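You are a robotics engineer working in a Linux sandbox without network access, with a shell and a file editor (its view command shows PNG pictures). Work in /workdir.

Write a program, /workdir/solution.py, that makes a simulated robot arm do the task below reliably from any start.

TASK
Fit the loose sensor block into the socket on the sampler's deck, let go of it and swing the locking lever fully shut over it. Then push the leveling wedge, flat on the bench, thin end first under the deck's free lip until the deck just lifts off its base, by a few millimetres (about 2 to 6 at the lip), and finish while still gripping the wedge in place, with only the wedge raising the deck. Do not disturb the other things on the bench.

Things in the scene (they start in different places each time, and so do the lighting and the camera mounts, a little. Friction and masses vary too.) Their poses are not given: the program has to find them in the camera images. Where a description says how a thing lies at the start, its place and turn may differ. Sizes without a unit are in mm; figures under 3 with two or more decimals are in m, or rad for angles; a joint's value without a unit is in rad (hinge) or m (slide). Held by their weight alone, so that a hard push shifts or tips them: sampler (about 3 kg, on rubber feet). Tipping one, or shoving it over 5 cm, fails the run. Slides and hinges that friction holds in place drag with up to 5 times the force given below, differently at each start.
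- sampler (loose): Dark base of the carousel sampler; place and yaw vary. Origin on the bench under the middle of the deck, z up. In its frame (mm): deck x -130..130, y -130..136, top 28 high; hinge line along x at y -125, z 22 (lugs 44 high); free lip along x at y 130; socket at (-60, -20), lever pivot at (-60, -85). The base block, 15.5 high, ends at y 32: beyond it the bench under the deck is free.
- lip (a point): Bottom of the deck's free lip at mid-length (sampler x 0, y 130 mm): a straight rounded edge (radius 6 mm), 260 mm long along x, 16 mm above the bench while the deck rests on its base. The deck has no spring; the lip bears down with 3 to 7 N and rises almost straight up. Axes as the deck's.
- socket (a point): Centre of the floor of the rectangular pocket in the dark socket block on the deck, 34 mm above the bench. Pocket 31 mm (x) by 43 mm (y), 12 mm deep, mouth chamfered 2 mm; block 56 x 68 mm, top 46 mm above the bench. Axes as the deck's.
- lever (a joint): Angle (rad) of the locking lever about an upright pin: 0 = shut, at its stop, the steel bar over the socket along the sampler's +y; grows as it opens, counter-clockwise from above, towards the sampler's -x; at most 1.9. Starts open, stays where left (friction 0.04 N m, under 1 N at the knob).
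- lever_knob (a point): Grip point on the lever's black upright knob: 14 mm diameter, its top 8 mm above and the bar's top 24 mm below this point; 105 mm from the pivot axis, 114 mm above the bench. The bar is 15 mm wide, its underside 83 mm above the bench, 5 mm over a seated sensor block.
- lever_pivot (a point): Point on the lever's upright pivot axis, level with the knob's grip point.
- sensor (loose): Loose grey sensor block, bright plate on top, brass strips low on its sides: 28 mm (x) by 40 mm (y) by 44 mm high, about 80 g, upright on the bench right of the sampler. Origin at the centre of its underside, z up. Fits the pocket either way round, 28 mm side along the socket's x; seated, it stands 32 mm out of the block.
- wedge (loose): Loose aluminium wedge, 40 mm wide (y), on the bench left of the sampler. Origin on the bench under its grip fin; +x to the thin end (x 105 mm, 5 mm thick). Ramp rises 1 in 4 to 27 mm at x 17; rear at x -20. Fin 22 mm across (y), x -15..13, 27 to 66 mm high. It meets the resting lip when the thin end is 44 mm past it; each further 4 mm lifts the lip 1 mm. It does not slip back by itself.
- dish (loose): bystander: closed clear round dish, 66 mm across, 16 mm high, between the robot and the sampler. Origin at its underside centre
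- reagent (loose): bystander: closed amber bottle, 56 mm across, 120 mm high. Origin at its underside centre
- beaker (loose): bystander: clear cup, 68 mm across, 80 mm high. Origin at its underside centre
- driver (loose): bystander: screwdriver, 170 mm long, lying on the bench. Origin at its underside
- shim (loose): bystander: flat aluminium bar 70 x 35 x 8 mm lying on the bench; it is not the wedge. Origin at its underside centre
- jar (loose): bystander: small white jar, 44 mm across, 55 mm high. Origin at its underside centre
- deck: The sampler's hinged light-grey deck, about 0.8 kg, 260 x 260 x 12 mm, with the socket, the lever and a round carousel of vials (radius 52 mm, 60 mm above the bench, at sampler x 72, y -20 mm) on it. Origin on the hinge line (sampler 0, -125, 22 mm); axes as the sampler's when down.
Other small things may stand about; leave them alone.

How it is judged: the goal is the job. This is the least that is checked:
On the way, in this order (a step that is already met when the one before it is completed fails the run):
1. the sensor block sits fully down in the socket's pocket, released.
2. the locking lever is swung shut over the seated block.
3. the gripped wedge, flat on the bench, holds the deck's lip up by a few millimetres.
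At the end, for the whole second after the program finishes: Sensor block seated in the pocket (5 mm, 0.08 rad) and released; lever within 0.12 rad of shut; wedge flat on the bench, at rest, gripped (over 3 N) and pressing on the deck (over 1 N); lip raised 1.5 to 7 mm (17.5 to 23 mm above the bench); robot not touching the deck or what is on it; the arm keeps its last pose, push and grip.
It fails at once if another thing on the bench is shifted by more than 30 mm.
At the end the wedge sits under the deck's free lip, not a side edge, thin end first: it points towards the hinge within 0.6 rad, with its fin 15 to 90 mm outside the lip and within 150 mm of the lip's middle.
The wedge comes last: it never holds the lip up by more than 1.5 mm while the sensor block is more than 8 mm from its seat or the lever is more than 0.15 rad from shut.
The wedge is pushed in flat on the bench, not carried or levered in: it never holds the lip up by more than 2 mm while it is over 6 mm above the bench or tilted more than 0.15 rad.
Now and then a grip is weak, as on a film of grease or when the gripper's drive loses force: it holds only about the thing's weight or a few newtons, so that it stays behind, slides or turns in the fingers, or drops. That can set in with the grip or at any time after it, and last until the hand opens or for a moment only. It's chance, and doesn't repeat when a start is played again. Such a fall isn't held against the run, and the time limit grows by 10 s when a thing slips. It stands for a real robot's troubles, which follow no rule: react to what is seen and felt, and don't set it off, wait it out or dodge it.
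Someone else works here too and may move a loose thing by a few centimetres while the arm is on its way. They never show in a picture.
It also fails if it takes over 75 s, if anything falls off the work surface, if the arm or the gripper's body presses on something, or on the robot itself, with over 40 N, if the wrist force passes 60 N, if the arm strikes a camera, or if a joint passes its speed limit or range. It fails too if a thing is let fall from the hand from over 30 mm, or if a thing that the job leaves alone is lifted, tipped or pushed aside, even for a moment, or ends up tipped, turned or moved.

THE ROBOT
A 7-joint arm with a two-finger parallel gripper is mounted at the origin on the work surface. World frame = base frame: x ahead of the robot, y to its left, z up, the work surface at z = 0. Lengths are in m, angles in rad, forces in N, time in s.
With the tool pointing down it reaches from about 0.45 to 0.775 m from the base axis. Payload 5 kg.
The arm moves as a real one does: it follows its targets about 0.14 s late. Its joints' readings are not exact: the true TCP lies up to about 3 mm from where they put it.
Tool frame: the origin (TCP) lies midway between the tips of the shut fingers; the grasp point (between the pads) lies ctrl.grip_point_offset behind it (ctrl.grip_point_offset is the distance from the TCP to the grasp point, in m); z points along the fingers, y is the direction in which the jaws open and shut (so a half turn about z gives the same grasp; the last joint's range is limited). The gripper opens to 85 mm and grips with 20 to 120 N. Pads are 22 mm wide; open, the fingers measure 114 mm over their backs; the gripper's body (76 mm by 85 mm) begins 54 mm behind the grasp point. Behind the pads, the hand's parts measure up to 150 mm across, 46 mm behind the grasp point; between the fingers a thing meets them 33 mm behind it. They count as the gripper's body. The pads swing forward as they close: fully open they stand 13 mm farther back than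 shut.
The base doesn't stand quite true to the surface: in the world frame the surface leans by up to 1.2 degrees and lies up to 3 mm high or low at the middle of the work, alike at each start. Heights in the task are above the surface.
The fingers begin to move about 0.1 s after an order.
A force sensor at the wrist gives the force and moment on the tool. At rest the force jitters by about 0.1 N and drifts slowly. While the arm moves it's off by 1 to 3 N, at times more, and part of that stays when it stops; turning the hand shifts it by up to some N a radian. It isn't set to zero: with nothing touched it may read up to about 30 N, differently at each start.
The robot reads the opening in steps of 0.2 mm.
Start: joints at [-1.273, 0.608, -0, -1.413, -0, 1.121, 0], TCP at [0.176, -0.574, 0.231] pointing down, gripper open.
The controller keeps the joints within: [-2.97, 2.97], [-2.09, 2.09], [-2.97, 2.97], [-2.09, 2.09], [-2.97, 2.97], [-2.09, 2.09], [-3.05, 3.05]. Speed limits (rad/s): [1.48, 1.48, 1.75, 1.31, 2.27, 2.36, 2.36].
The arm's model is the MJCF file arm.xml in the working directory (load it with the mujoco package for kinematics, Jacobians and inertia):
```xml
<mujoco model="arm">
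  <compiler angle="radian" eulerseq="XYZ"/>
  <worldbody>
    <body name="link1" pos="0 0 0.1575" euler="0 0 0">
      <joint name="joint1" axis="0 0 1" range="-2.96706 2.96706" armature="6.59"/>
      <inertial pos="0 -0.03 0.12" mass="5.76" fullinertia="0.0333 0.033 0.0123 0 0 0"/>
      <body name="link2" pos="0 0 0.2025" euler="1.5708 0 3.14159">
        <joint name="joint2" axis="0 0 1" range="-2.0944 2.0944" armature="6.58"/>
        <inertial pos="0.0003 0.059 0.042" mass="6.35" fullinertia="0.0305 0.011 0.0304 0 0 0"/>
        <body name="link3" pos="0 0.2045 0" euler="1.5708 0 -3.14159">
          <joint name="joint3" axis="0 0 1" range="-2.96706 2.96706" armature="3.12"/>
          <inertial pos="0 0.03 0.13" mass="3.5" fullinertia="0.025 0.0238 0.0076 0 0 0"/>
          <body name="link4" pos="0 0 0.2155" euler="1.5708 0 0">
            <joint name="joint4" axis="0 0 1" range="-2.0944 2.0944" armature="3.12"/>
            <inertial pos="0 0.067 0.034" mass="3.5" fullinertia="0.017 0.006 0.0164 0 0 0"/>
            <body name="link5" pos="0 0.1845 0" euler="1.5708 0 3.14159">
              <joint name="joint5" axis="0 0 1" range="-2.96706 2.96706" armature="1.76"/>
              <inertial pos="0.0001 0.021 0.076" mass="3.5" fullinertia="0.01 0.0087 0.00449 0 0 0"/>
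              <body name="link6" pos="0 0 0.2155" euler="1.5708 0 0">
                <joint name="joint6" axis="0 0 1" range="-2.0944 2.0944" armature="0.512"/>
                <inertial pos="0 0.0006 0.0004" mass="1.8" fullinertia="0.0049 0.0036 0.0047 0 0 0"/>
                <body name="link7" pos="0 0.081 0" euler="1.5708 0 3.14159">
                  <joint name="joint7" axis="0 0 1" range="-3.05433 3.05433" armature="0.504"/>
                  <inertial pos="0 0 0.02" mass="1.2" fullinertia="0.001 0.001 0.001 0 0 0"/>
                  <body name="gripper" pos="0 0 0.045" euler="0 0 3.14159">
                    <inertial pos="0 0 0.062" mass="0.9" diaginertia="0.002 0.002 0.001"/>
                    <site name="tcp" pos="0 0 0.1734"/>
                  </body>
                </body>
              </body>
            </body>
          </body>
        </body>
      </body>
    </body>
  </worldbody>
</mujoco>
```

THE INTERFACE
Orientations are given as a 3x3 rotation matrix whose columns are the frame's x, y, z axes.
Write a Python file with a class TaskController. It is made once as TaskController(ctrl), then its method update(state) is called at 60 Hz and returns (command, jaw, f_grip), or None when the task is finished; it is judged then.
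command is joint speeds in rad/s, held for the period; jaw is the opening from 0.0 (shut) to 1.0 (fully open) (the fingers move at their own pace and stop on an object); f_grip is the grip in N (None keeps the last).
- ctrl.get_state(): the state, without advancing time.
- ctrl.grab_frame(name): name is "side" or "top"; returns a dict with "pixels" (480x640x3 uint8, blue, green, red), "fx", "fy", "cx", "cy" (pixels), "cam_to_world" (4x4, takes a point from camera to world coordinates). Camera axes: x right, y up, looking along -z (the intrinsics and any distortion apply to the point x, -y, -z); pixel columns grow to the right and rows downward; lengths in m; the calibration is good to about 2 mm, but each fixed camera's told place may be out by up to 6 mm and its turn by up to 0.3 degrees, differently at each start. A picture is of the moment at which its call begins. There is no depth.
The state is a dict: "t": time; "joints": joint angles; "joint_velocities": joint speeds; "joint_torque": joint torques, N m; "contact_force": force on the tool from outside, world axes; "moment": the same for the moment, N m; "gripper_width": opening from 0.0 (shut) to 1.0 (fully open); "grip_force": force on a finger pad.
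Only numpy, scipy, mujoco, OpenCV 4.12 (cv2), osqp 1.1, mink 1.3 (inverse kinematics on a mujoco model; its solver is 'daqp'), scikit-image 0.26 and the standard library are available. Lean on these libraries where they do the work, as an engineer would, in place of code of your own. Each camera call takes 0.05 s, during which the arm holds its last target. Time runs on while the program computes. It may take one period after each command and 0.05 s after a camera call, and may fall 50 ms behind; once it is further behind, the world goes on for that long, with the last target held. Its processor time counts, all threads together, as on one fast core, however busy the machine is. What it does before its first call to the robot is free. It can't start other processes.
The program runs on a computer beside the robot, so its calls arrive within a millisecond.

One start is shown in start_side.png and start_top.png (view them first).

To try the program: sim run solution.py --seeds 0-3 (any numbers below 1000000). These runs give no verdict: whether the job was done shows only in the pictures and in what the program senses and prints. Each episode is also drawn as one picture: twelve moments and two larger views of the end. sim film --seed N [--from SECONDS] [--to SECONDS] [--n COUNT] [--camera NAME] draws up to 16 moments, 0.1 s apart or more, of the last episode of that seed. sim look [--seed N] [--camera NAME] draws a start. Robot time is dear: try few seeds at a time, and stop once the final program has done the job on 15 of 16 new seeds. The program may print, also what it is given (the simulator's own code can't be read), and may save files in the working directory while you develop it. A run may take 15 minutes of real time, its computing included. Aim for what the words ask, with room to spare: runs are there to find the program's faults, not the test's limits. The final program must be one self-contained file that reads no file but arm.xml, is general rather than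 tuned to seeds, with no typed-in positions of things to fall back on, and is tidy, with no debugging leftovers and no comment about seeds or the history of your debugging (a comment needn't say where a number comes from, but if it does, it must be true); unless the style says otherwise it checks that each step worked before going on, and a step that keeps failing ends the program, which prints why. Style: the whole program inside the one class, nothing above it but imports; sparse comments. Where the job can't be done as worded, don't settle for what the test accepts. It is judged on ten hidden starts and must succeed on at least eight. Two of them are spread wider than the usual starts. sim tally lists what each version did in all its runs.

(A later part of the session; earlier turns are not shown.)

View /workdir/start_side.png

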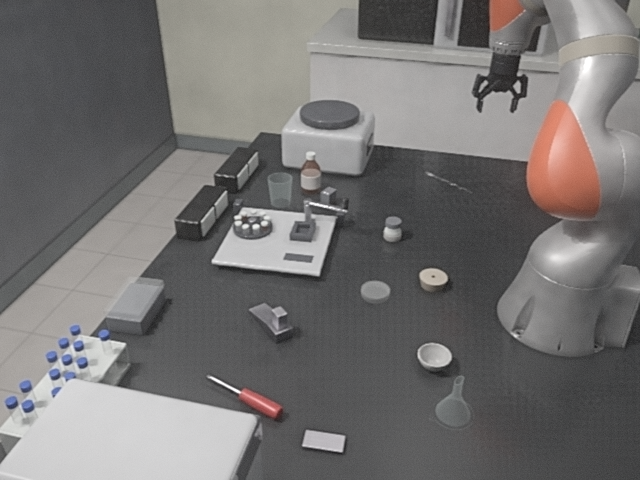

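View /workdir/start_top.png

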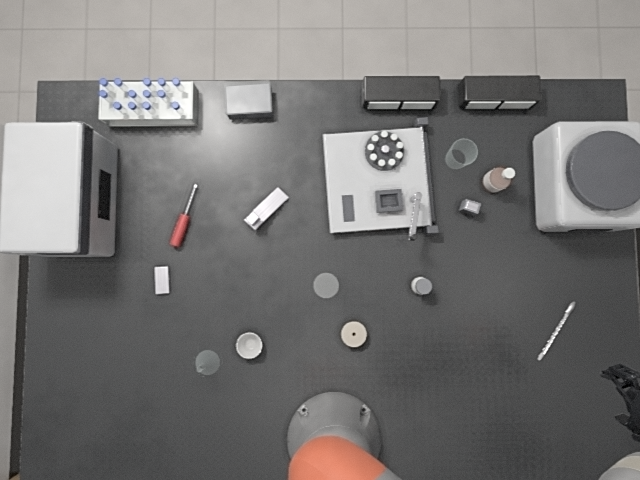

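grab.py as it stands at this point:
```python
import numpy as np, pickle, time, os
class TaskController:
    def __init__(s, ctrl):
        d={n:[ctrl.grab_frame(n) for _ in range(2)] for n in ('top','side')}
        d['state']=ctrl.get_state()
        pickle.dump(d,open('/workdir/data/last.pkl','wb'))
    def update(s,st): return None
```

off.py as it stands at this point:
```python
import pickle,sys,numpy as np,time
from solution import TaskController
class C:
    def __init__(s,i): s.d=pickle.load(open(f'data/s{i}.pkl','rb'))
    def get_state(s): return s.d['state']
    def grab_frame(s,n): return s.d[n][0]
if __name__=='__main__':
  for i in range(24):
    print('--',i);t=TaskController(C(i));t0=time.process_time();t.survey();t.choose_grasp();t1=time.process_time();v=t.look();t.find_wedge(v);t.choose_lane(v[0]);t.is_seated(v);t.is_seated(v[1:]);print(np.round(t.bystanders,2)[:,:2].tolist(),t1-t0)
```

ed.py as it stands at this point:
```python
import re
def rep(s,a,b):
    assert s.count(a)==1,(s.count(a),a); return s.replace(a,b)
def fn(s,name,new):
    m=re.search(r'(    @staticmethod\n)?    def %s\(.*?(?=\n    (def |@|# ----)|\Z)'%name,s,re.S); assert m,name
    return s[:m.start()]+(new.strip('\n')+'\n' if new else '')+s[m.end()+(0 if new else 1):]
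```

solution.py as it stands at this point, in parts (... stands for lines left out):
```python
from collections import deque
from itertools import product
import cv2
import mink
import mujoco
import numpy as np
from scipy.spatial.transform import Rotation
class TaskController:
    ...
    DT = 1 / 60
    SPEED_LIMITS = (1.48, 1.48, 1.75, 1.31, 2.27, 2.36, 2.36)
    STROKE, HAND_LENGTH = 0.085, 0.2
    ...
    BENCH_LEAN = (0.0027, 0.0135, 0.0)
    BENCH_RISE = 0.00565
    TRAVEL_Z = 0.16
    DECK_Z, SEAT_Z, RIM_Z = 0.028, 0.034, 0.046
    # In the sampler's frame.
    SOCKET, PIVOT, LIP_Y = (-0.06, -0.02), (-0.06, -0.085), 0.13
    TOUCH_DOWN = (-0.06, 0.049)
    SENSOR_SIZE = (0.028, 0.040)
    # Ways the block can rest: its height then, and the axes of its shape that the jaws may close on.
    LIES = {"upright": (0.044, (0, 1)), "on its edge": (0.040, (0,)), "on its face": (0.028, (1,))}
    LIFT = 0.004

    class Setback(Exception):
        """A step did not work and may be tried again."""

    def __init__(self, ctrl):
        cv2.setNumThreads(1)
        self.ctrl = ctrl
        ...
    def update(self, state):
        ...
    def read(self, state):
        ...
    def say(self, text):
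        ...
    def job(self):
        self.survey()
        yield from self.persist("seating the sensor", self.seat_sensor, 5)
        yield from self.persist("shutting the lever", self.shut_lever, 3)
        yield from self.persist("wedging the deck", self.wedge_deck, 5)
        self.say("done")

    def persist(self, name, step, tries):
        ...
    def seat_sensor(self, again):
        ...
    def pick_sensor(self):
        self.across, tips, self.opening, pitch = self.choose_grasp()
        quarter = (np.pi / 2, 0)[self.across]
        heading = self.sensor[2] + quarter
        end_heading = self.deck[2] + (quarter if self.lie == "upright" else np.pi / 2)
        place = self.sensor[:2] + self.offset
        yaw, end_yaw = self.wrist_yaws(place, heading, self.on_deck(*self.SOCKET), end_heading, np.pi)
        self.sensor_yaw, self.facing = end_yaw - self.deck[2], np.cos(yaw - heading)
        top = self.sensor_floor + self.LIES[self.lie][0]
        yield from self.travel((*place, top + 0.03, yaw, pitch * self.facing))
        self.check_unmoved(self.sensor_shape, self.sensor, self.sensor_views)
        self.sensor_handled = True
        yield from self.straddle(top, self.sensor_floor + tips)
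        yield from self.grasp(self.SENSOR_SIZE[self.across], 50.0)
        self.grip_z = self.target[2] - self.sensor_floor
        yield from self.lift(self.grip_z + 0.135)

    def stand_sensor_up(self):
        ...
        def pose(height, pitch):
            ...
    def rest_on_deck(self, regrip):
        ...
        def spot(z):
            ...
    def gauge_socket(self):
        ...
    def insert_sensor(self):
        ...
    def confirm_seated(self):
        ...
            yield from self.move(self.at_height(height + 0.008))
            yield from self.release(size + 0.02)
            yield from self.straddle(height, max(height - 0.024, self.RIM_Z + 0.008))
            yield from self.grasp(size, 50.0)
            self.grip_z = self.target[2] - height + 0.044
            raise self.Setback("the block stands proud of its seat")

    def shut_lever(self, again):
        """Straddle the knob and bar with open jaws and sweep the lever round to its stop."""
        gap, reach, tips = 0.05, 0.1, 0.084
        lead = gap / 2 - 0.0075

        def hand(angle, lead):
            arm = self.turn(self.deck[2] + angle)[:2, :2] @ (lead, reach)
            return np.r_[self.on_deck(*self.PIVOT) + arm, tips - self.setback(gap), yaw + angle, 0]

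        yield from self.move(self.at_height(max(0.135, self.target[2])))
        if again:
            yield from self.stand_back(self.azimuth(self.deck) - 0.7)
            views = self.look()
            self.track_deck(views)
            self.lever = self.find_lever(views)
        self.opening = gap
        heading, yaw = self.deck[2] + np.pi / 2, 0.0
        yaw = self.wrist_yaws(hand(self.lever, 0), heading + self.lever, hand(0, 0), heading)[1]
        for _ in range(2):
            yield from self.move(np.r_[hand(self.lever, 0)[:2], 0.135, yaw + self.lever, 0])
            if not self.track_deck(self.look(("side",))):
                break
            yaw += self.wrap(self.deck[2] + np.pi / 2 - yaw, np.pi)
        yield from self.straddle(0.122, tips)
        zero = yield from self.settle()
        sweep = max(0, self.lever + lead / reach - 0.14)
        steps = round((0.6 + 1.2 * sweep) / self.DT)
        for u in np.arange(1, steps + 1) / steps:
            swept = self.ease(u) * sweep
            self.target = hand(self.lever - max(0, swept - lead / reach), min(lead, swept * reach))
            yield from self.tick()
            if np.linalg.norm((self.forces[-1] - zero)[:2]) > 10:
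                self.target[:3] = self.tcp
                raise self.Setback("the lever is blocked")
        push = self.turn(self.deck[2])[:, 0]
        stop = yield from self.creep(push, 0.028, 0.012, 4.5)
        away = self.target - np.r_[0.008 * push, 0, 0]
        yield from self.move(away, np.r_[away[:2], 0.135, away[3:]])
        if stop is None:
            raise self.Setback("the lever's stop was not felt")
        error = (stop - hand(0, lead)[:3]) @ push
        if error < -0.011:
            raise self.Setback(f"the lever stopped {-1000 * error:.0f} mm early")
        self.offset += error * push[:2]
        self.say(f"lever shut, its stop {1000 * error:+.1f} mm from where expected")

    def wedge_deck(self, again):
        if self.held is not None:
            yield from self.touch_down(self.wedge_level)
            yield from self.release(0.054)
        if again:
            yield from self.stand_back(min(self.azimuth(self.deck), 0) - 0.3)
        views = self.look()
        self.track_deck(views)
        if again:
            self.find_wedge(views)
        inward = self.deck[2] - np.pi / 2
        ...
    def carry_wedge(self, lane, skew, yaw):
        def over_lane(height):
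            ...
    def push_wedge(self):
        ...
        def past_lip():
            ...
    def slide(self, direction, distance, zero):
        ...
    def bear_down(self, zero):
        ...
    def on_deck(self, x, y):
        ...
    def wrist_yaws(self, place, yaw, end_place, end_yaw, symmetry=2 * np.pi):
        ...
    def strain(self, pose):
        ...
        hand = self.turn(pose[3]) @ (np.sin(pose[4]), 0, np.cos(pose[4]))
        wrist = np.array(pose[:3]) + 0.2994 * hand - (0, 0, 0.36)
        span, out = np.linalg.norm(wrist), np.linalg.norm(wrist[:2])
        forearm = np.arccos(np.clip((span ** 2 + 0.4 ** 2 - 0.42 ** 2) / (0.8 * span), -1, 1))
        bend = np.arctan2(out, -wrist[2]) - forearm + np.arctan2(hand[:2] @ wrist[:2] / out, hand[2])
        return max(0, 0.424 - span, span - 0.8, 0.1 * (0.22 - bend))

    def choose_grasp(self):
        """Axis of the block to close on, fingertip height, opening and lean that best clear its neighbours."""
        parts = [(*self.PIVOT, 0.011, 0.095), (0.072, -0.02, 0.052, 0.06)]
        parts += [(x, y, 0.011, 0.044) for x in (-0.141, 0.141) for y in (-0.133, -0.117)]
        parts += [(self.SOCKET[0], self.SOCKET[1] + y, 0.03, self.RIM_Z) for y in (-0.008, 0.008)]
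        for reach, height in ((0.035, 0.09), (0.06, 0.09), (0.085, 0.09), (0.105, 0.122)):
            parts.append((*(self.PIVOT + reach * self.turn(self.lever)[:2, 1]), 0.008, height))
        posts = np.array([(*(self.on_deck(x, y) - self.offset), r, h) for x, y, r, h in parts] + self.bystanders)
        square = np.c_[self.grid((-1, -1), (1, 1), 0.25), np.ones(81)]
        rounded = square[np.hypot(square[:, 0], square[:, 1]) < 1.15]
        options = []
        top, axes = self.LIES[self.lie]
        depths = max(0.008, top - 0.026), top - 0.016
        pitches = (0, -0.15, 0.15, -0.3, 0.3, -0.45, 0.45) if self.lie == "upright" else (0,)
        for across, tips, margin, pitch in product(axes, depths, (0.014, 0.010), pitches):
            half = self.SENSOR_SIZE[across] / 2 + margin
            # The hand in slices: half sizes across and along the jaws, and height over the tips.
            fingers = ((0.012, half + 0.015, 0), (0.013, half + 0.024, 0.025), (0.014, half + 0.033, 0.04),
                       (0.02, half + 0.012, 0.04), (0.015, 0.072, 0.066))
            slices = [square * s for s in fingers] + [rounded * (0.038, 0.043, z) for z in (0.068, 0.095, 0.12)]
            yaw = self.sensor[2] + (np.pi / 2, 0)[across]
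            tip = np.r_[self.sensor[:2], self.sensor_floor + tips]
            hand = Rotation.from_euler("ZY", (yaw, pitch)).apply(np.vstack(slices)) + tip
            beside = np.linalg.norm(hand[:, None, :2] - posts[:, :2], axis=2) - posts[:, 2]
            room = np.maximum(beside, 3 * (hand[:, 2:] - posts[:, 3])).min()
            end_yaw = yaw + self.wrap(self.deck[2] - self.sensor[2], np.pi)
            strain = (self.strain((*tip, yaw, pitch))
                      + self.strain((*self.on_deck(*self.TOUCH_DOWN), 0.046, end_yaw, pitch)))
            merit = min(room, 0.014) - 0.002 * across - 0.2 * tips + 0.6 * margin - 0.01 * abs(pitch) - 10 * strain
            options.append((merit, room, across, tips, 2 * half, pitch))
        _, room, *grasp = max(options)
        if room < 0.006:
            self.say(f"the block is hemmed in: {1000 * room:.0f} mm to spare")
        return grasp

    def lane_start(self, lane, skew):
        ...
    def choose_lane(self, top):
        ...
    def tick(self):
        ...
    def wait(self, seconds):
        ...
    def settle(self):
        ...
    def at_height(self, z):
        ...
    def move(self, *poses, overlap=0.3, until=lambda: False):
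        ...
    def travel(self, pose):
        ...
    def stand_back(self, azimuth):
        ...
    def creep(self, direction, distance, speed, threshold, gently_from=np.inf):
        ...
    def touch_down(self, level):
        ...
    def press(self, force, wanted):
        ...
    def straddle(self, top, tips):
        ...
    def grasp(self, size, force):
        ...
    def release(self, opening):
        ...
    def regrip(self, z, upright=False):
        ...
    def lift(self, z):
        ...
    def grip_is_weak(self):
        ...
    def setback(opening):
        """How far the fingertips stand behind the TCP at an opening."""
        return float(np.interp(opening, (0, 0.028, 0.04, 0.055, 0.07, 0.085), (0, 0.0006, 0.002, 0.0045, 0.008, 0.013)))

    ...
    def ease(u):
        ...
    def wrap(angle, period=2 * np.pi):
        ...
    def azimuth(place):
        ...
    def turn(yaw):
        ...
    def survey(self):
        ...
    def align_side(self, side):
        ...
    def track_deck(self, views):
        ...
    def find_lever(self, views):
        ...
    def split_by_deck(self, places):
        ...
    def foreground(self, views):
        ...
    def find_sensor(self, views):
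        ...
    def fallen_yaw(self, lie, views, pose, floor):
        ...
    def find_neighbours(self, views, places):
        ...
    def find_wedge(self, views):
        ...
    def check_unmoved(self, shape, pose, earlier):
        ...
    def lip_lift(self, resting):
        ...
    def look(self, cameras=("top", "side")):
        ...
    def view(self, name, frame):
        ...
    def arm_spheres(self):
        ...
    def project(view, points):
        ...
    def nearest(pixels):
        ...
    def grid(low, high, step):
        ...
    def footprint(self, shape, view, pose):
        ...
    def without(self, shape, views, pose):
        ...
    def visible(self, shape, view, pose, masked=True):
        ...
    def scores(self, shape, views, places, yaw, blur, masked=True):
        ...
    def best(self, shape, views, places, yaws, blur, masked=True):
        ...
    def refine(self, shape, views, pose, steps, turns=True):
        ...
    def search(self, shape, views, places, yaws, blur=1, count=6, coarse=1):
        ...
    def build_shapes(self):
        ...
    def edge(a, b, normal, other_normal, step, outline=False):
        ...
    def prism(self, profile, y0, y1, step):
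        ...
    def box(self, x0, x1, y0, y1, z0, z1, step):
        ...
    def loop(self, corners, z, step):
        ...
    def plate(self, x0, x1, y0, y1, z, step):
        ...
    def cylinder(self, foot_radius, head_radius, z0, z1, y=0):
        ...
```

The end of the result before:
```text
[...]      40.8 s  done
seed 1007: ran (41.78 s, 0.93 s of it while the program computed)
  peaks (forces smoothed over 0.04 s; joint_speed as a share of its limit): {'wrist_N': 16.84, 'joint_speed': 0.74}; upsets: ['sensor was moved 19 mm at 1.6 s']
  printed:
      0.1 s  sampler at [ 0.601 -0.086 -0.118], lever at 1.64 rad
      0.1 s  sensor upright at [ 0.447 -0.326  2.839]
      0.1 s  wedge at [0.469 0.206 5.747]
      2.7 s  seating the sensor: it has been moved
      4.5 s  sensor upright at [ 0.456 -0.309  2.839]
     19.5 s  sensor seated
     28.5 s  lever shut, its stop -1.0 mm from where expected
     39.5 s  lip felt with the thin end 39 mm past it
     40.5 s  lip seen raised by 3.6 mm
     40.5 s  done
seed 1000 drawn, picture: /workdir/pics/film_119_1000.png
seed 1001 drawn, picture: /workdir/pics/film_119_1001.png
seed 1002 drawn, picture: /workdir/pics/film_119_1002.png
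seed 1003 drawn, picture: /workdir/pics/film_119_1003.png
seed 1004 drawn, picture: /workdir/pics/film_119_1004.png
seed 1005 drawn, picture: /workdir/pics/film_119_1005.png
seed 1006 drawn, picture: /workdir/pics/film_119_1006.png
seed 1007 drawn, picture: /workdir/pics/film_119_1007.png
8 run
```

```bash
cd /workdir; sim run grab.py --seeds 1001 >/dev/null; mv data/last.pkl data/s1001.pkl; python - <<'E'
import cv2,numpy as np
from off import C
from solution import TaskController
c=C(1001);t=TaskController(c);t.survey();print(t.choose_grasp(),np.round(t.bystanders,3));t.sensor=np.array([.436,-.263,2.777]);print(t.choose_grasp())
print((t.sensor[:2]-t.deck[:2])@t.turn(t.deck[2])[:2,:2])
R=lambda im:cv2.resize(im,None,fx=5,fy=5,interpolation=cv2.INTER_CUBIC)
cv2.imwrite('pics/z.png',np.hstack([R(c.d['top'][0]['pixels'][170:330,340:500]),R(c.d['side'][0]['pixels'][140:300,260:420])]))
E
```

View /workdir/pics/z.png

View /workdir/pics/film_119_1001.png

```text
  0.2 s  sampler at [ 0.599 -0.168  0.139], lever at 1.64 rad
  0.2 s  sensor upright at [ 0.419 -0.289  2.798]
  0.2 s  wedge at [0.384 0.308 0.012]
  0.2 s  the block is hemmed in: -4 mm to spare
[0, 0.018, 0.056, 0] [[ 0.328 -0.22   0.022  0.055]
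 [ 0.505 -0.407  0.034  0.08 ]]
  0.2 s  the block is hemmed in: -7 mm to spare
[0, 0.018, 0.056, 0]
[-0.17456858 -0.07155284]
```

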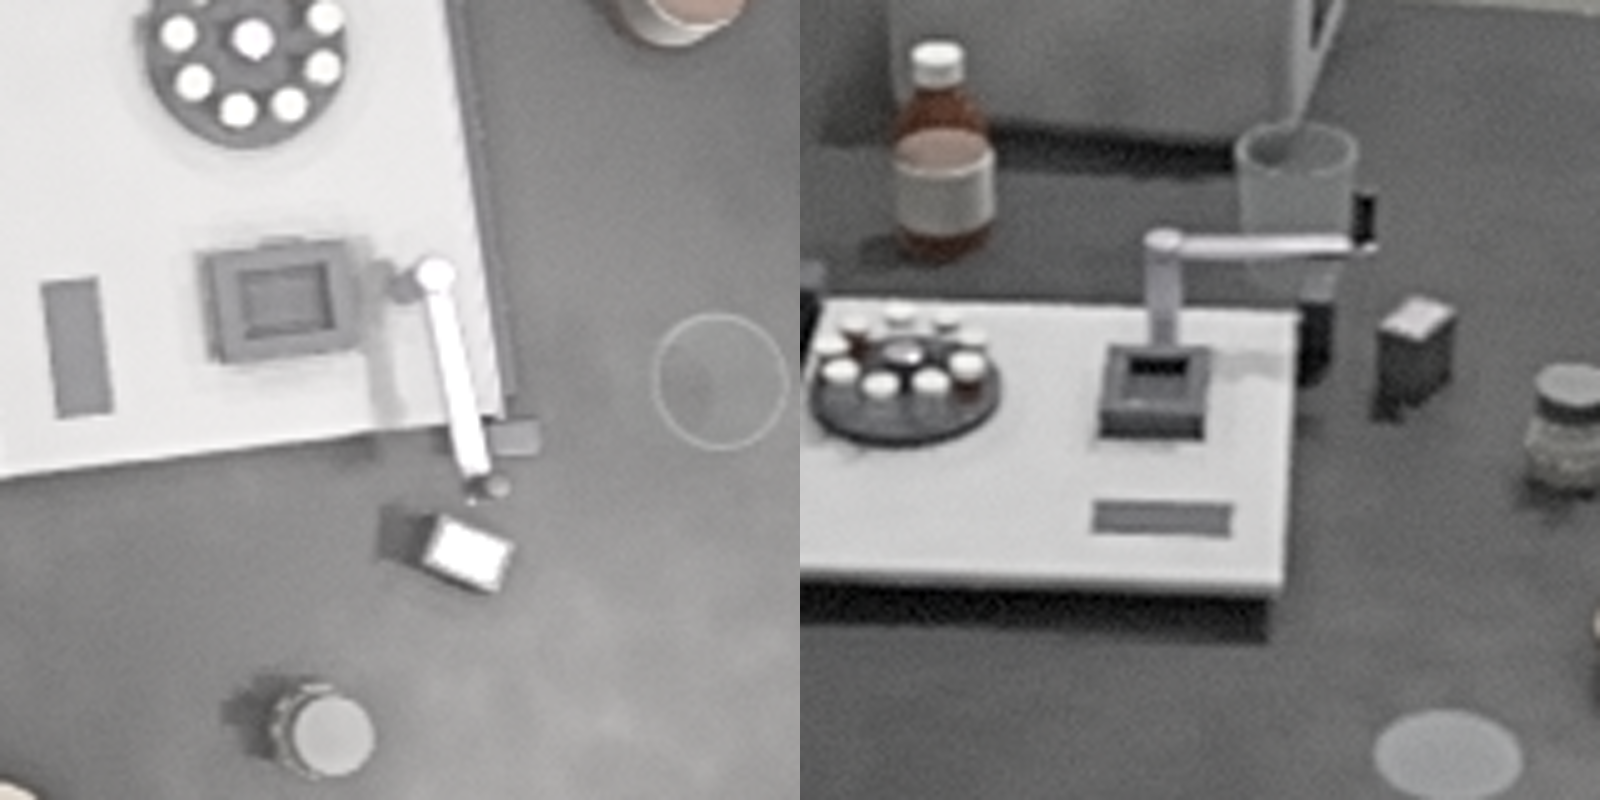

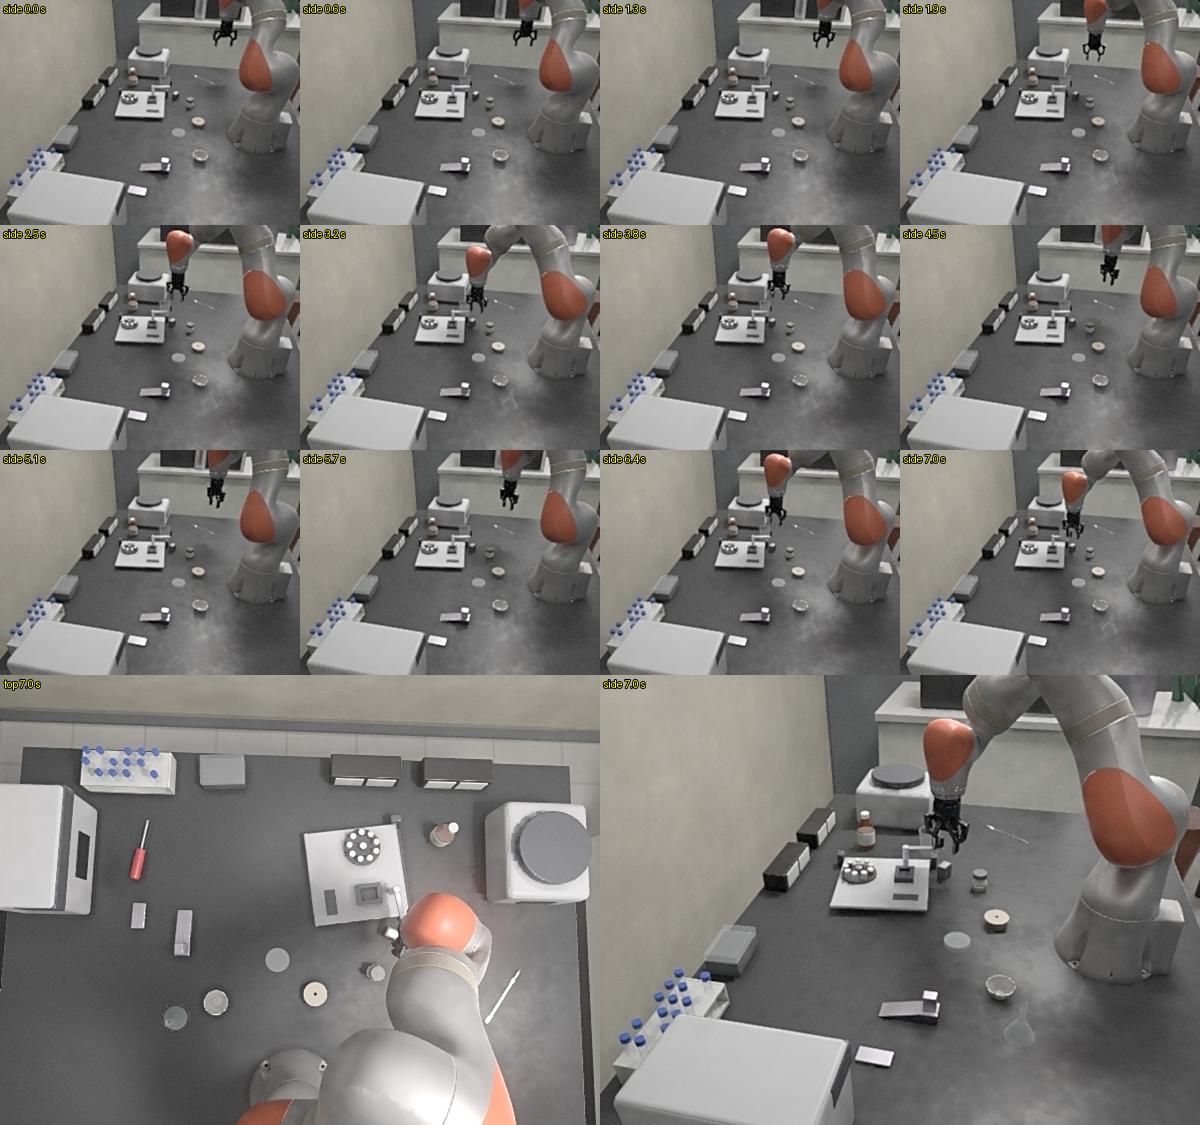

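```bash
cd /workdir; cat > e12.py <<'E'
from ed import *
s=open('solution.py').read()
s=rep(s,"""        self.across, tips, self.opening, pitch = self.choose_grasp()
        quarter""","""        options = [(self.choose_grasp(self.lever), self.lever)]
        if options[0][0][1] < 0.006:
            options += [(self.choose_grasp(angle), angle) for angle in (1.2, self.LEVER_OPEN)]
        grasp, angle = max(options, key=lambda o: o[0][0] + 0.003 * (o[1] == self.lever))
        if angle != self.lever:
            self.say("swinging the lever out of the way")
            yield from self.swing_lever(angle)
        _, room, self.across, tips, self.opening, pitch = grasp
        tight = room < 0.003
        if tight:
            self.say(f"the block is hemmed in, with {1000 * room:.0f} mm to spare")
        quarter""")
s=rep(s,"self.travel((*place, top + 0.03, yaw, pitch * self.facing))","self.travel((*place, 0.125 if tight else top + 0.03, yaw, pitch * self.facing))")
s=rep(s,"""        yield from self.straddle(top, self.sensor_floor + tips)
""","""        if tight and (yield from self.creep((0, 0, -1), self.target[2] - top, 0.025, 2.5)) is not None:
            raise self.Setback("the hand met something beside the block")
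        yield from self.straddle(top, self.sensor_floor + tips)
""")
s=rep(s,"    LIFT = 0.004\n","    LEVER_OPEN = 1.9\n    LIFT = 0.004\n")
s=fn(s,'shut_lever','''
    def shut_lever(self, again):
        if again:
            yield from self.stand_back(self.azimuth(self.deck) - 0.7)
            views = self.look()
            self.track_deck(views)
            self.lever = self.find_lever(views)
        error = yield from self.swing_lever(0.0)
        if error is None:
            raise self.Setback("the lever's stop was not felt")
        if error < -0.011:
            raise self.Setback(f"the lever stopped {-1000 * error:.0f} mm early")
        self.offset += error * self.turn(self.deck[2])[:2, 0]
        self.say(f"lever shut, its stop {1000 * error:+.1f} mm from where expected")

    def swing_lever(self, goal):
        """Sweep the lever round between open jaws; returns how far past its place a stop was felt, if one was."""
        gap, reach, tips = 0.05, 0.1, 0.084
        lead = gap / 2 - 0.0075
        sense = -1 if goal == self.LEVER_OPEN else 1
        to_stop = goal in (0.0, self.LEVER_OPEN)

        def place(angle, ahead):
            return self.on_deck(*self.PIVOT) + self.turn(self.deck[2] + angle)[:2, :2] @ (sense * ahead, reach)

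        yield from self.move(self.at_height(max(0.135, self.target[2])))
        self.opening = gap
        for _ in range(2):
            heading = self.deck[2] + np.pi / 2
            yaw = self.wrist_yaws(place(self.lever, 0), heading + self.lever, place(goal, 0), heading + goal)[0]
            yield from self.move((*place(self.lever, 0), 0.135, yaw, 0))
            if not self.track_deck(self.look(("side",))):
                break
        yield from self.straddle(0.122, tips)
        zero = yield from self.settle()
        sweep = max(0, sense * (self.lever - goal) + lead / reach - 0.14 * to_stop)
        steps = round((0.6 + 1.2 * sweep) / self.DT)
        for swept in sweep * self.ease(np.arange(1, steps + 1) / steps):
            turned = -sense * max(0, swept - lead / reach)
            self.target[:2] = place(self.lever + turned, min(lead, swept * reach))
            self.target[3] = yaw + turned
            yield from self.tick()
            if np.linalg.norm((self.forces[-1] - zero)[:2]) > 10:
                self.target[:3] = self.tcp
                raise self.Setback("the lever is blocked")
        push = sense * self.turn(self.deck[2] + goal)[:, 0]
        stop = yield from self.creep(push, 0.028 * to_stop, 0.012, 4.5)
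        self.lever = goal
        away = self.target - np.r_[0.008 * push, 0, 0]
        yield from self.move(away, np.r_[away[:2], 0.135, away[3:]])
        return None if stop is None else (stop[:2] - place(goal, lead)) @ push[:2]
''')
s=rep(s,'''    def choose_grasp(self):
        """Axis of the block to close on, fingertip height, opening and lean that best clear its neighbours."""''',
'''    def choose_grasp(self, lever):
        """The grasp that best clears the block's neighbours: merit, room, axis, tip height, opening and lean."""''')
s=rep(s,"""        for reach, height in ((0.035, 0.09), (0.06, 0.09), (0.085, 0.09), (0.105, 0.122)):
            parts.append((*(self.PIVOT + reach * self.turn(self.lever)[:2, 1]), 0.008, height))
        posts = np.array([(*(self.on_deck(x, y) - self.offset), r, h) for x, y, r, h in parts] + self.bystanders)
""","""        for along in np.linspace(-0.118, 0.118, 17):
            parts += [(-0.118, along, 0.012, self.DECK_Z), (along, -0.126, 0.012, self.DECK_Z)]
        for reach, height in ((0.04, 0.09), (0.06, 0.09), (0.075, 0.09), (0.09, 0.09), (0.105, 0.122)):
            parts.append((*(self.PIVOT + reach * self.turn(lever)[:2, 1]), 0.008, height))
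        posts = np.array(self.bystanders + [(*(self.on_deck(x, y) - self.offset), r, h) for x, y, r, h in parts])
        # The block itself must rise past the lever.
        overhead = np.linalg.norm(posts[-5:, :2] - self.sensor[:2], axis=1).min() - 0.03
""")
s=rep(s,"room = np.maximum(beside, 3 * (hand[:, 2:] - posts[:, 3])).min()","room = min(overhead, np.maximum(beside, 3 * (hand[:, 2:] - posts[:, 3])).min())")
s=rep(s,"""        _, room, *grasp = max(options)
        if room < 0.006:
            self.say(f"the block is hemmed in: {1000 * room:.0f} mm to spare")
        return grasp
""","""        return max(options)
""")
s=rep(s,"""        return float(np.interp(opening, (0, 0.028, 0.04, 0.055, 0.07, 0.085), (0, 0.0006, 0.002, 0.0045, 0.008, 0.013)))""",
"""        return np.interp(1000 * opening, (0, 28, 40, 55, 70, 85), (0, 0.6, 2, 4.5, 8, 13)) / 1000""")
open('solution.py','w').write(s)
E
python e12.py; cat > t7.py <<'E'
import io,contextlib,numpy as np,time
from off import C
from solution import TaskController
rng=np.random.default_rng(0);n=bad=0
for i in list(range(80))+[1001]:
    t=TaskController(C(i))
    with contextlib.redirect_stdout(io.StringIO()): t.survey()
    P=[t.sensor.copy()]+([np.array([.436,-.263,2.777])] if i==1001 else [])
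    for p in P:
        t.sensor=p;a=time.process_time();g=t.choose_grasp(t.lever);a=time.process_time()-a
        if g[1]<.008: print(i,round(t.lever,2),[np.round(x,3).tolist() for x in (g,t.choose_grasp(1.2),t.choose_grasp(1.9))],round(a,2))
E
OMP_NUM_THREADS=1 python t7.py; sim run solution.py --seeds 1001 | cut -c1-200
```

```text
30 1.7 [[0.005, 0.005, 0.0, 0.028, 0.056, -0.3], [0.005, 0.005, 0.0, 0.028, 0.056, -0.3], [0.005, 0.005, 0.0, 0.028, 0.056, -0.3]] 0.03
32 1.56 [[-0.003, -0.003, 1.0, 0.018, 0.068, -0.3], [-0.003, -0.003, 1.0, 0.018, 0.068, -0.3], [-0.003, -0.003, 1.0, 0.018, 0.068, -0.3]] 0.05
1001 1.64 [[0.001, -0.004, 0.0, 0.018, 0.056, 0.0], [0.009, 0.008, 0.0, 0.028, 0.048, 0.0], [0.009, 0.008, 1.0, 0.018, 0.068, 0.15]] 0.03
1001 1.64 [[-0.002, -0.007, 0.0, 0.018, 0.056, 0.0], [-0.0, -0.005, 0.0, 0.018, 0.056, 0.0], [0.009, 0.007, 1.0, 0.018, 0.068, 0.15]] 0.04
seed 1001: ran (47.96 s, 1.04 s of it while the program computed)
  peaks (forces smoothed over 0.04 s; joint_speed as a share of its limit): {'wrist_N': 16.11, 'joint_speed': 0.7}; upsets: ['sensor was moved 31 mm at 1.9 s']
  printed:
      0.1 s  sampler at [ 0.599 -0.168  0.139], lever at 1.64 rad
      0.1 s  sensor upright at [ 0.419 -0.289  2.798]
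      0.1 s  wedge at [0.384 0.308 0.012]
      0.1 s  swinging the lever out of the way
      8.2 s  seating the sensor: it has been moved
     10.0 s  sensor upright at [ 0.436 -0.263  2.777]
     18.1 s  the grip on the block has slipped or weakened
     25.5 s  sensor seated
     33.7 s  lever shut, its stop +0.1 mm from where expected
     45.7 s  lip felt with the thin end 44 mm past it
     46.7 s  lip seen raised by 3.7 mm
     46.7 s  done
seed 1001 drawn, picture: /workdir/pics/film_121_1001.png
1 run
```

```bash
cd /workdir; python - <<'E'
from ed import *
s=open('solution.py').read()
s=rep(s,"""            merit = min(room, 0.014) - 0.002 * across - 0.2 * tips + 0.6 * margin - 0.01 * abs(pitch) - 10 * strain
""","""            merit = (min(4 * room, room, 0.014) - 10 * strain
                     - 0.002 * across - 0.2 * tips + 0.6 * margin - 0.01 * abs(pitch))
""")
s=rep(s,"""        options = [(self.choose_grasp(self.lever), self.lever)]
        if options[0][0][1] < 0.006:
            options += [(self.choose_grasp(angle), angle) for angle in (1.2, self.LEVER_OPEN)]
        grasp, angle = max(options, key=lambda o: o[0][0] + 0.003 * (o[1] == self.lever))
        if angle != self.lever:
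            self.say("swinging the lever out of the way")
            yield from self.swing_lever(angle)
        _, room, self.across, tips, self.opening, pitch = grasp
""","""        merit, room, *grasp = self.choose_grasp(self.lever)
        if room < 0.006:
            other, angle = max((self.choose_grasp(angle), angle) for angle in (1.2, self.LEVER_OPEN))
            if other[0] > merit + 0.003:
                self.say("swinging the lever out of the way")
                yield from self.swing_lever(angle)
                merit, room, *grasp = other
        self.across, tips, self.opening, pitch = grasp
""")
s=rep(s,"sense = -1 if goal == self.LEVER_OPEN else 1","sense = -1 if goal > max(self.lever, 0) else 1")
open('solution.py','w').write(s)
E
OMP_NUM_THREADS=1 python t7.py; awk 'length>120{print FNR}' solution.py; sed -n '775,1010p' solution.py;  sim run solution.py --seeds 2000-2007 | cut -c1-200 | grep -v -e ' at \[' -e printed
```

```text
30 1.7 [[0.005, 0.005, 0.0, 0.028, 0.056, -0.3], [0.005, 0.005, 0.0, 0.028, 0.056, -0.3], [0.005, 0.005, 0.0, 0.028, 0.056, -0.3]] 0.05
32 1.56 [[-0.004, -0.0, 1.0, 0.018, 0.06, -0.3], [-0.004, -0.0, 1.0, 0.018, 0.06, -0.3], [-0.004, -0.0, 1.0, 0.018, 0.06, -0.3]] 0.04
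1001 1.64 [[-0.001, -0.0, 0.0, 0.018, 0.056, 0.45], [0.009, 0.008, 0.0, 0.028, 0.048, 0.0], [0.009, 0.008, 1.0, 0.018, 0.068, 0.15]] 0.05
1001 1.64 [[-0.024, -0.007, 0.0, 0.018, 0.056, 0.0], [-0.001, -0.0, 0.0, 0.028, 0.056, 0.3], [0.009, 0.007, 1.0, 0.018, 0.068, 0.15]] 0.04
        else:
            pictures = self.foreground(views)
            lies = self.LIES if self.sensor_handled else ["upright"]
            searches = [(lie, *level) for lie in lies for level in ((0.0, on_bench), (self.DECK_Z, on_deck))]
        found = []
        for lie, floor, places in searches:
            rise = floor * np.eye(13)[2]
            shape = self.shapes[lie] + rise
            pose, score = self.search(shape, pictures, places, yaws, count=6 if len(searches) == 1 else 3)
            # Only an upright block shows its plate from above.
            plate = self.scores(self.shapes["plate"] + rise, pictures[:1], pose[None, :2], pose[2], 0)[0]
            found.append((score + 0.08 * (lie == "upright" and plate > 0.22), lie, floor, shape, pose))
        score, lie, floor, shape, pose = max(found, key=lambda f: f[0])
        if score < (0.26 if self.background is None else 0.15):
            raise self.Setback("the sensor block is not in view")
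        if lie != "upright":
            pose[2] = self.fallen_yaw(lie, views, pose, floor)
        self.say(f"sensor {lie} at {pose.round(3)}")
        self.lie, self.sensor, self.sensor_floor, self.sensor_shape, self.sensor_views = lie, pose, floor, shape, views
        self.find_neighbours(views, on_bench)

    def fallen_yaw(self, lie, views, pose, floor):
        """Of the yaws that fit a fallen block's outline, the one that puts its brass strips where brass is seen."""
        along, aside = self.grid((-0.017, -0.013), (-0.009, 0.013), 0.002).T
        level = np.full(len(along), 1.0)
        if lie == "on its face":
            yaws = pose[2] + np.arange(4) * np.pi / 2
            strips = [(np.c_[along, aside, 0.028 * level], (0, 0, 1))]
        else:
            yaws = pose[2] + np.arange(2) * np.pi
            strips = [(np.c_[0.014 * side * level, along, 0.02 + aside], (side, 0, 0)) for side in (-1, 1)]
        brass = np.zeros(len(yaws))
        for (i, yaw), view, (points, normal) in product(enumerate(yaws), views, strips):
            points = points @ self.turn(yaw).T + (*pose[:2], floor)
            ray = view["eye"] - points.mean(0)
            facing = max(0, ray @ self.turn(yaw) @ normal / np.linalg.norm(ray))
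            pixels = np.float32(self.project(view, points))[None]
            brass[i] += facing * cv2.remap(view["warmth"], pixels, None, cv2.INTER_LINEAR).mean()
        return yaws[brass.argmax()]

    def find_neighbours(self, views, places):
        """Note the tall things near the block as posts (x, y, radius, height)."""
        views = self.without(self.sensor_shape, views, self.sensor)
        for name in ("deck", "near lug"):
            views = self.without(self.shapes[name], views, self.deck)
        distance = np.linalg.norm(places - self.sensor[:2], axis=1)
        self.bystanders = []
        for name, posts, within, least in (("jar", [(0.022, 0.055)], 0.18, 0.21),
                                           ("reagent", [(0.028, 0.082), (0.023, 0.094), (0.015, 0.12)], 0.2, 0.19),
                                           ("beaker", [(0.034, 0.08)], 0.14, 0.095)):
            near = places[(distance > 0.04) & (distance < within)]
            if len(near):
                pose, score = self.search(self.shapes[name], views, near, [0.0], count=4, coarse=2)
                if score > least:
                    self.bystanders += [(*pose[:2], *post) for post in posts]
                    views = self.without(self.shapes[name], views, pose)

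    def find_wedge(self, views):
        pictures = views if self.background is None else self.foreground(views)
        places = self.grid((0.2, self.deck[1] + 0.05), (0.82, 0.62), 0.006)
        reach = np.linalg.norm(places, axis=1)
        places = self.split_by_deck(places[(reach > 0.35) & (reach < 0.85)])[0]
        shape = self.shapes["wedge"]
        pose, score = self.search(shape, pictures, places, np.arange(48) * np.pi / 24, count=4)
        reverse = np.r_[pose[:2] + 0.085 * self.turn(pose[2])[:2, 0], pose[2] + np.pi]
        found = [(pose, score), self.refine(shape, pictures, reverse, (0.003, 0.003, 0.0015, 0.0005))]
        if self.background is not None and max(f[1] for f in found) < 0.3:
            # The thin end may be hidden under the deck.
            shape = shape[shape[:, 0] < 0.035]
            places = self.grid((-0.12, self.LIP_Y + 0.03), (0.12, self.LIP_Y + 0.11), 0.004)
            places = places @ self.turn(self.deck[2])[:2, :2].T + self.deck[:2]
            found.append(self.search(shape, pictures, places, self.deck[2] - np.pi / 2 + np.arange(-5, 6) * 0.1))
        pose, score = max(found, key=lambda f: f[1])
        if score < 0.22:
            raise self.Setback("the wedge is not in view")
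        self.say(f"wedge at {pose.round(3)}")
        self.wedge, self.wedge_views = pose, views

    def check_unmoved(self, shape, pose, earlier):
        """Compare what the arm leaves visible of a thing with the pictures it was found in."""
        views = self.look()
        masked = [{**old, "clear": old["clear"] & new["clear"]} for old, new in zip(earlier, views)]
        now = [{**new, "clear": old["clear"]} for old, new in zip(masked, views)]
        before, after = (self.scores(shape, v, pose[None, :2], pose[2], 0)[0] for v in (masked, now))
        # A thing found again at the same place had not been moved, only shaded or hidden.
        false_alarm = np.linalg.norm(pose[:2] - self.last_alarm) < 0.006
        if after < 0.78 * before and not false_alarm:
            self.last_alarm = pose[:2]
            raise self.Setback("it has been moved")

    def lip_lift(self, resting):
        """Rise of the lip since a picture of it at rest, from its edge in the side view."""
        views = resting, self.look(("side",))[0]
        step = 0.0001
        x, z = np.meshgrid(np.arange(-0.12, 0.121, 0.004), np.arange(0.006, 0.040, step), indexing="ij")
        points = np.stack([x, 0 * x + self.LIP_Y + 0.005, z], -1) @ self.turn(self.deck[2]).T + (*self.deck[:2], 0)
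        pixels = np.float32(self.project(views[0], points))
        usable = np.all([cv2.remap(v["clear"], pixels, None, cv2.INTER_NEAREST) for v in views], axis=(0, 2))
        if usable.sum() < 4:
            raise self.Setback("the lip is hidden")
        before, after = (np.gradient(cv2.remap(v["grey"], pixels[usable], None, cv2.INTER_CUBIC).mean(0)).clip(0)
                         for v in views)
        return (np.correlate(after, before, "full").argmax() - len(before) + 1) * step

    # ---- Matching edge models to pictures

    def look(self, cameras=("top", "side")):
        frames = [self.ctrl.grab_frame(name) for name in cameras]
        self.read(self.ctrl.get_state())
        return [self.view(name, frame) for name, frame in zip(cameras, frames)]

    def view(self, name, frame):
        """A picture's projection, arm mask, colour cues and doubled-angle edge field at three blurs."""
        du, dv = self.side_shift if name == "side" else (0, 0)
        lens = np.array([[frame["fx"], 0, frame["cx"] + du], [0, frame["fy"], frame["cy"] + dv], [0, 0, 1]])
        to_camera = np.linalg.inv(frame["cam_to_world"]) @ self.bench
        grey = cv2.cvtColor(frame["pixels"], cv2.COLOR_BGR2GRAY)
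        view = {"P": lens @ np.diag([1, -1, -1]) @ to_camera[:3], "eye": np.linalg.inv(to_camera)[:3, 3],
                "grey": np.float32(grey), "warmth": np.float32(frame["pixels"][..., 2]) - frame["pixels"][..., 0],
                "clear": np.ones_like(grey)}
        for centre, radius in self.arm_spheres():
            point = (centre - self.bench[:3, 3]) @ self.bench[:3, :3]
            depth = view["P"][2] @ np.r_[point, 1]
            if depth > 0.1:
                u, v = self.project(view, point)
                cv2.circle(view["clear"], (round(u), round(v)), round(frame["fx"] * radius / depth) + 1, 0, -1)
        if name == "top":
            view["things"] = (view["grey"] - cv2.medianBlur(grey, 61) > 22) | (view["warmth"] > 45)
        smooth = cv2.GaussianBlur(view["grey"], (0, 0), 0.7)
        gx, gy = (cv2.Scharr(smooth, cv2.CV_32F, *axis, scale=1 / 32) for axis in ((1, 0), (0, 1)))
        norm = view["clear"] / (np.hypot(gx, gy) + 0.04 * smooth + 2) ** 2
        field = cv2.merge([(gx * gx - gy * gy) * norm, 2 * gx * gy * norm])
        view["field"] = [field] + [cv2.GaussianBlur(field, (0, 0), sigma) for sigma in (1.2, 2.5)]
        return view

    def arm_spheres(self):
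        shoulder, elbow, wrist = self.data.xanchor[[1, 3, 5]]
        tcp, axes = self.data.site_xpos[0], self.data.site_xmat[0].reshape(3, 3)
        chains = [(shoulder, elbow, 0.11), (elbow, wrist, 0.095), (wrist, tcp - 0.21 * axes[:, 2], 0.065),
                  (tcp - 0.19 * axes[:, 2], tcp - 0.1 * axes[:, 2], 0.048)]
        for side in (-axes[:, 1], axes[:, 1]):
            tip = tcp + side * (self.width / 2 + 0.006) - 0.012 * axes[:, 2]
            knuckle = tcp + side * (self.width / 2 + 0.024) - 0.055 * axes[:, 2]
            chains += [(tip, knuckle, 0.018), (knuckle, tcp + 0.052 * side - 0.1 * axes[:, 2], 0.024)]
        return [(point, radius) for a, b, radius in chains for point in np.linspace(a, b, 8)]

    @staticmethod
    def project(view, points):
        h = points @ view["P"][:, :3].T + view["P"][:, 3]
        return h[..., :2] / h[..., 2:]

    @staticmethod
    def nearest(pixels):
        return np.clip(pixels.round().astype(int), 0, (639, 479)).T

    @staticmethod
    def grid(low, high, step):
        axes = [np.arange(a, b + step / 2, step) for a, b in zip(low, high)]
        return np.stack(np.meshgrid(*axes), -1).reshape(-1, 2)

    def footprint(self, shape, view, pose):
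        """Mask of the pixels that a shape covers, with a small margin."""
        pixels = self.project(view, shape[:, :3] @ self.turn(pose[2]).T + (*pose[:2], 0))
        hull = cv2.convexHull(pixels.round().astype(np.int32))
        return cv2.dilate(cv2.fillConvexPoly(np.zeros_like(view["clear"]), hull, 1), np.ones((5, 5))) > 0

    def without(self, shape, views, pose):
        masks = [~self.footprint(shape, view, pose)[..., None] for view in views]
        return [{**view, "field": [f * mask for f in view["field"]]} for view, mask in zip(views, masks)]

    def visible(self, shape, view, pose, masked=True):
        """Edge samples seen at a pose: offsets, pixels, doubled normal direction and length."""
        rot = self.turn(pose[2]).T
        offsets = shape[:, :3] @ rot
        points = offsets + (pose[0], pose[1], 0)
        ray = (view["eye"] - points) @ rot.T
        a, b = (np.einsum("ij,ij->i", shape[:, i:i + 3], ray) > 0 for i in (6, 9))
        keep = np.where(shape[:, 12] > 0, a ^ b, a | b)
        pixels = self.project(view, points)
        if masked:
            u, v = self.nearest(pixels)
            keep &= view["clear"][v, u] > 0
        along = (self.project(view, points + shape[:, 3:6] @ rot) - pixels)[keep]
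        angle = 2 * np.arctan2(along[:, 0], -along[:, 1])
        return offsets[keep], pixels[keep], np.c_[np.cos(angle), np.sin(angle)], np.linalg.norm(along, axis=1)

    def scores(self, shape, views, places, yaw, blur, masked=True):
        """Mean edge agreement of a shape at each of the places, at one yaw."""
        total, length = np.zeros(len(places)), 10.0
        for view in views:
            offsets, _, normal, weight = self.visible(shape, view, (*places.mean(0), yaw), masked)
            if len(weight) == 0:
                continue
            p = view["P"]
            a, b = np.float32(places @ p[:, :2].T + p[:, 3]), np.float32(offsets @ p[:, :3].T)
            u, v, w = (a[:, i, None] + b[:, i] for i in range(3))
            seen = cv2.remap(view["field"][blur], u / w, v / w, cv2.INTER_LINEAR)
            total += seen.reshape(len(places), -1) @ np.float32(normal * weight[:, None]).ravel()
            length += weight.sum()
        return total / length

    def best(self, shape, views, places, yaws, blur, masked=True):
        table = np.array([self.scores(shape, views, places, yaw, blur, masked) for yaw in yaws])
        return np.c_[places, np.asarray(yaws)[table.argmax(0)]], table.max(0)

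    def refine(self, shape, views, pose, steps, turns=True):
        size = np.linalg.norm(shape[:, :2] - shape[:, :2].mean(0), axis=1).max()
        for step in steps:
            yaws = pose[2] + np.arange(-2, 3) * step / size if turns else pose[2:]
            places = self.grid(pose[:2] - 3 * step, pose[:2] + 3 * step, step)
            poses, score = self.best(shape, views, places, yaws, int(step > 0.002))
            pose = poses[score.argmax()]
        return pose, score.max()

    def search(self, shape, views, places, yaws, blur=1, count=6, coarse=1):
        """Best pose of a shape: coarse over the places in the first views, then refined in all."""
        poses, score = self.best(shape[::2], views[:coarse], places, yaws, blur, masked=False)
        found = []
        for _ in range(count):
            pose = poses[score.argmax()]
            score[np.linalg.norm(places - pose[:2], axis=1) < 0.015] = -1
            found.append(self.refine(shape, views, pose, (0.003, 0.0015), len(yaws) > 1))
        return self.refine(shape, views, max(found, key=lambda f: f[1])[0], (0.001, 0.0005), len(yaws) > 1)

    # ---- Edge models, given in mm. Rows: point, tangent, both face normals, outline-only flag.

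    def build_shapes(self):
        up = (0, 0, 1)
        deck = [self.edge((-130, 135, 19), (130, 135, 19), up, up, 12),
                self.edge((-130, -128, 28), (130, -128, 28), up, up, 20),
                self.edge((-130, -60, 28), (-130, 130, 28), up, up, 12),
                self.edge((130, -60, 28), (130, 130, 28), up, up, 12),
                self.plate(-104.5, -34.5, 69.5, 99.5, 28, 10),
                self.box(-88, -32, -54, 14, 28, 46, 12)]
        shapes = {
            "deck": deck,
seed 2000: ran (41.46 s, 1.02 s of it while the program computed)
  peaks (forces smoothed over 0.04 s; joint_speed as a share of its limit): {'wrist_N': 17.12, 'joint_speed': 0.74}; upsets: ['sensor was moved 18 mm at 1.8 s']
      2.9 s  seating the sensor: it has been moved
     20.0 s  sensor seated
     27.5 s  lever shut, its stop +0.8 mm from where expected
     39.2 s  lip felt with the thin end 43 mm past it
     40.2 s  lip seen raised by 3.5 mm
     40.2 s  done
seed 2001: ran (38.47 s, 0.68 s of it while the program computed)
  peaks (forces smoothed over 0.04 s; joint_speed as a share of its limit): {'wrist_N': 15.7, 'joint_speed': 0.74}
     15.9 s  sensor seated
     24.0 s  lever shut, its stop -1.0 mm from where expected
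     36.2 s  lip felt with the thin end 45 mm past it
     37.2 s  lip seen raised by 3.7 mm
     37.2 s  done
seed 2002: ran (38.95 s, 0.65 s of it while the program computed)
  peaks (forces smoothed over 0.04 s; joint_speed as a share of its limit): {'wrist_N': 15.06, 'joint_speed': 0.74}
     16.1 s  sensor seated
     24.0 s  lever shut, its stop -1.0 mm from where expected
     36.7 s  lip felt with the thin end 46 mm past it
     37.6 s  lip seen raised by 3.7 mm
     37.6 s  done
seed 2003: ran (39.43 s, 0.7 s of it while the program computed)
  peaks (forces smoothed over 0.04 s; joint_speed as a share of its limit): {'wrist_N': 18.96, 'joint_speed': 0.67}
      4.9 s  the grip has weakened to 34 N
     17.6 s  sensor seated
     25.2 s  lever shut, its stop +1.1 mm from where expected
     37.1 s  lip felt with the thin end 47 mm past it
     38.1 s  lip seen raised by 3.2 mm
     38.1 s  done
seed 2004: ran (42.7 s, 1.07 s of it while the program computed)
  peaks (forces smoothed over 0.04 s; joint_speed as a share of its limit): {'wrist_N': 15.86, 'joint_speed': 0.74}; upsets: ['sensor was moved 35 mm at 1.4 s']
      2.6 s  seating the sensor: it has been moved
     19.8 s  sensor seated
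     28.2 s  lever shut, its stop -1.0 mm from where expected
     40.4 s  lip felt with the thin end 46 mm past it
     41.4 s  lip seen raised by 3.7 mm
     41.4 s  done
seed 2005: ran (42.4 s, 1.02 s of it while the program computed)
  peaks (forces smoothed over 0.04 s; joint_speed as a share of its limit): {'wrist_N': 18.87, 'joint_speed': 0.74}; upsets: ['sensor was moved 27 mm at 1.9 s']
      2.8 s  seating the sensor: it has been moved
     19.9 s  sensor seated
     28.5 s  lever shut, its stop -1.0 mm from where expected
     40.1 s  lip felt with the thin end 46 mm past it
     41.1 s  lip seen raised by 3.8 mm
     41.1 s  done
seed 2006: ran (42.78 s, 1.19 s of it while the program computed)
  peaks (forces smoothed over 0.04 s; joint_speed as a share of its limit): {'wrist_N': 15.81, 'joint_speed': 0.74}; upsets: ['sensor was moved 24 mm at 2.0 s']
      3.1 s  seating the sensor: it has been moved
     19.5 s  sensor seated
     28.5 s  lever shut, its stop -0.9 mm from where expected
     40.5 s  lip felt with the thin end 44 mm past it
     41.5 s  lip seen raised by 3.8 mm
     41.5 s  done
seed 2007: ran (50.2 s, 1.33 s of it while the program computed)
  peaks (forces smoothed over 0.04 s; joint_speed as a share of its limit): {'wrist_N': 16.97, 'joint_speed': 0.74}; upsets: ['sensor was moved 34 mm at 1.9 s']
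      3.3 s  seating the sensor: it has been moved
     20.1 s  sensor seated
     29.1 s  lever shut, its stop -0.9 mm from where expected
     36.6 s  wedging the deck: the wedge slipped in the fingers
     47.9 s  lip felt with the thin end 46 mm past it
     48.9 s  lip seen raised by 3.8 mm
     48.9 s  done
seed 2000 drawn, picture: /workdir/pics/film_129_2000.png
seed 2001 drawn, picture: /workdir/pics/film_129_2001.png
seed 2002 drawn, picture: /workdir/pics/film_129_2002.png
seed 2003 drawn, picture: /workdir/pics/film_129_2003.png
seed 2004 drawn, picture: /workdir/pics/film_129_2004.png
seed 2005 drawn, picture: /workdir/pics/film_129_2005.png
seed 2006 drawn, picture: /workdir/pics/film_129_2006.png
seed 2007 drawn, picture: /workdir/pics/film_129_2007.png
8 run
```

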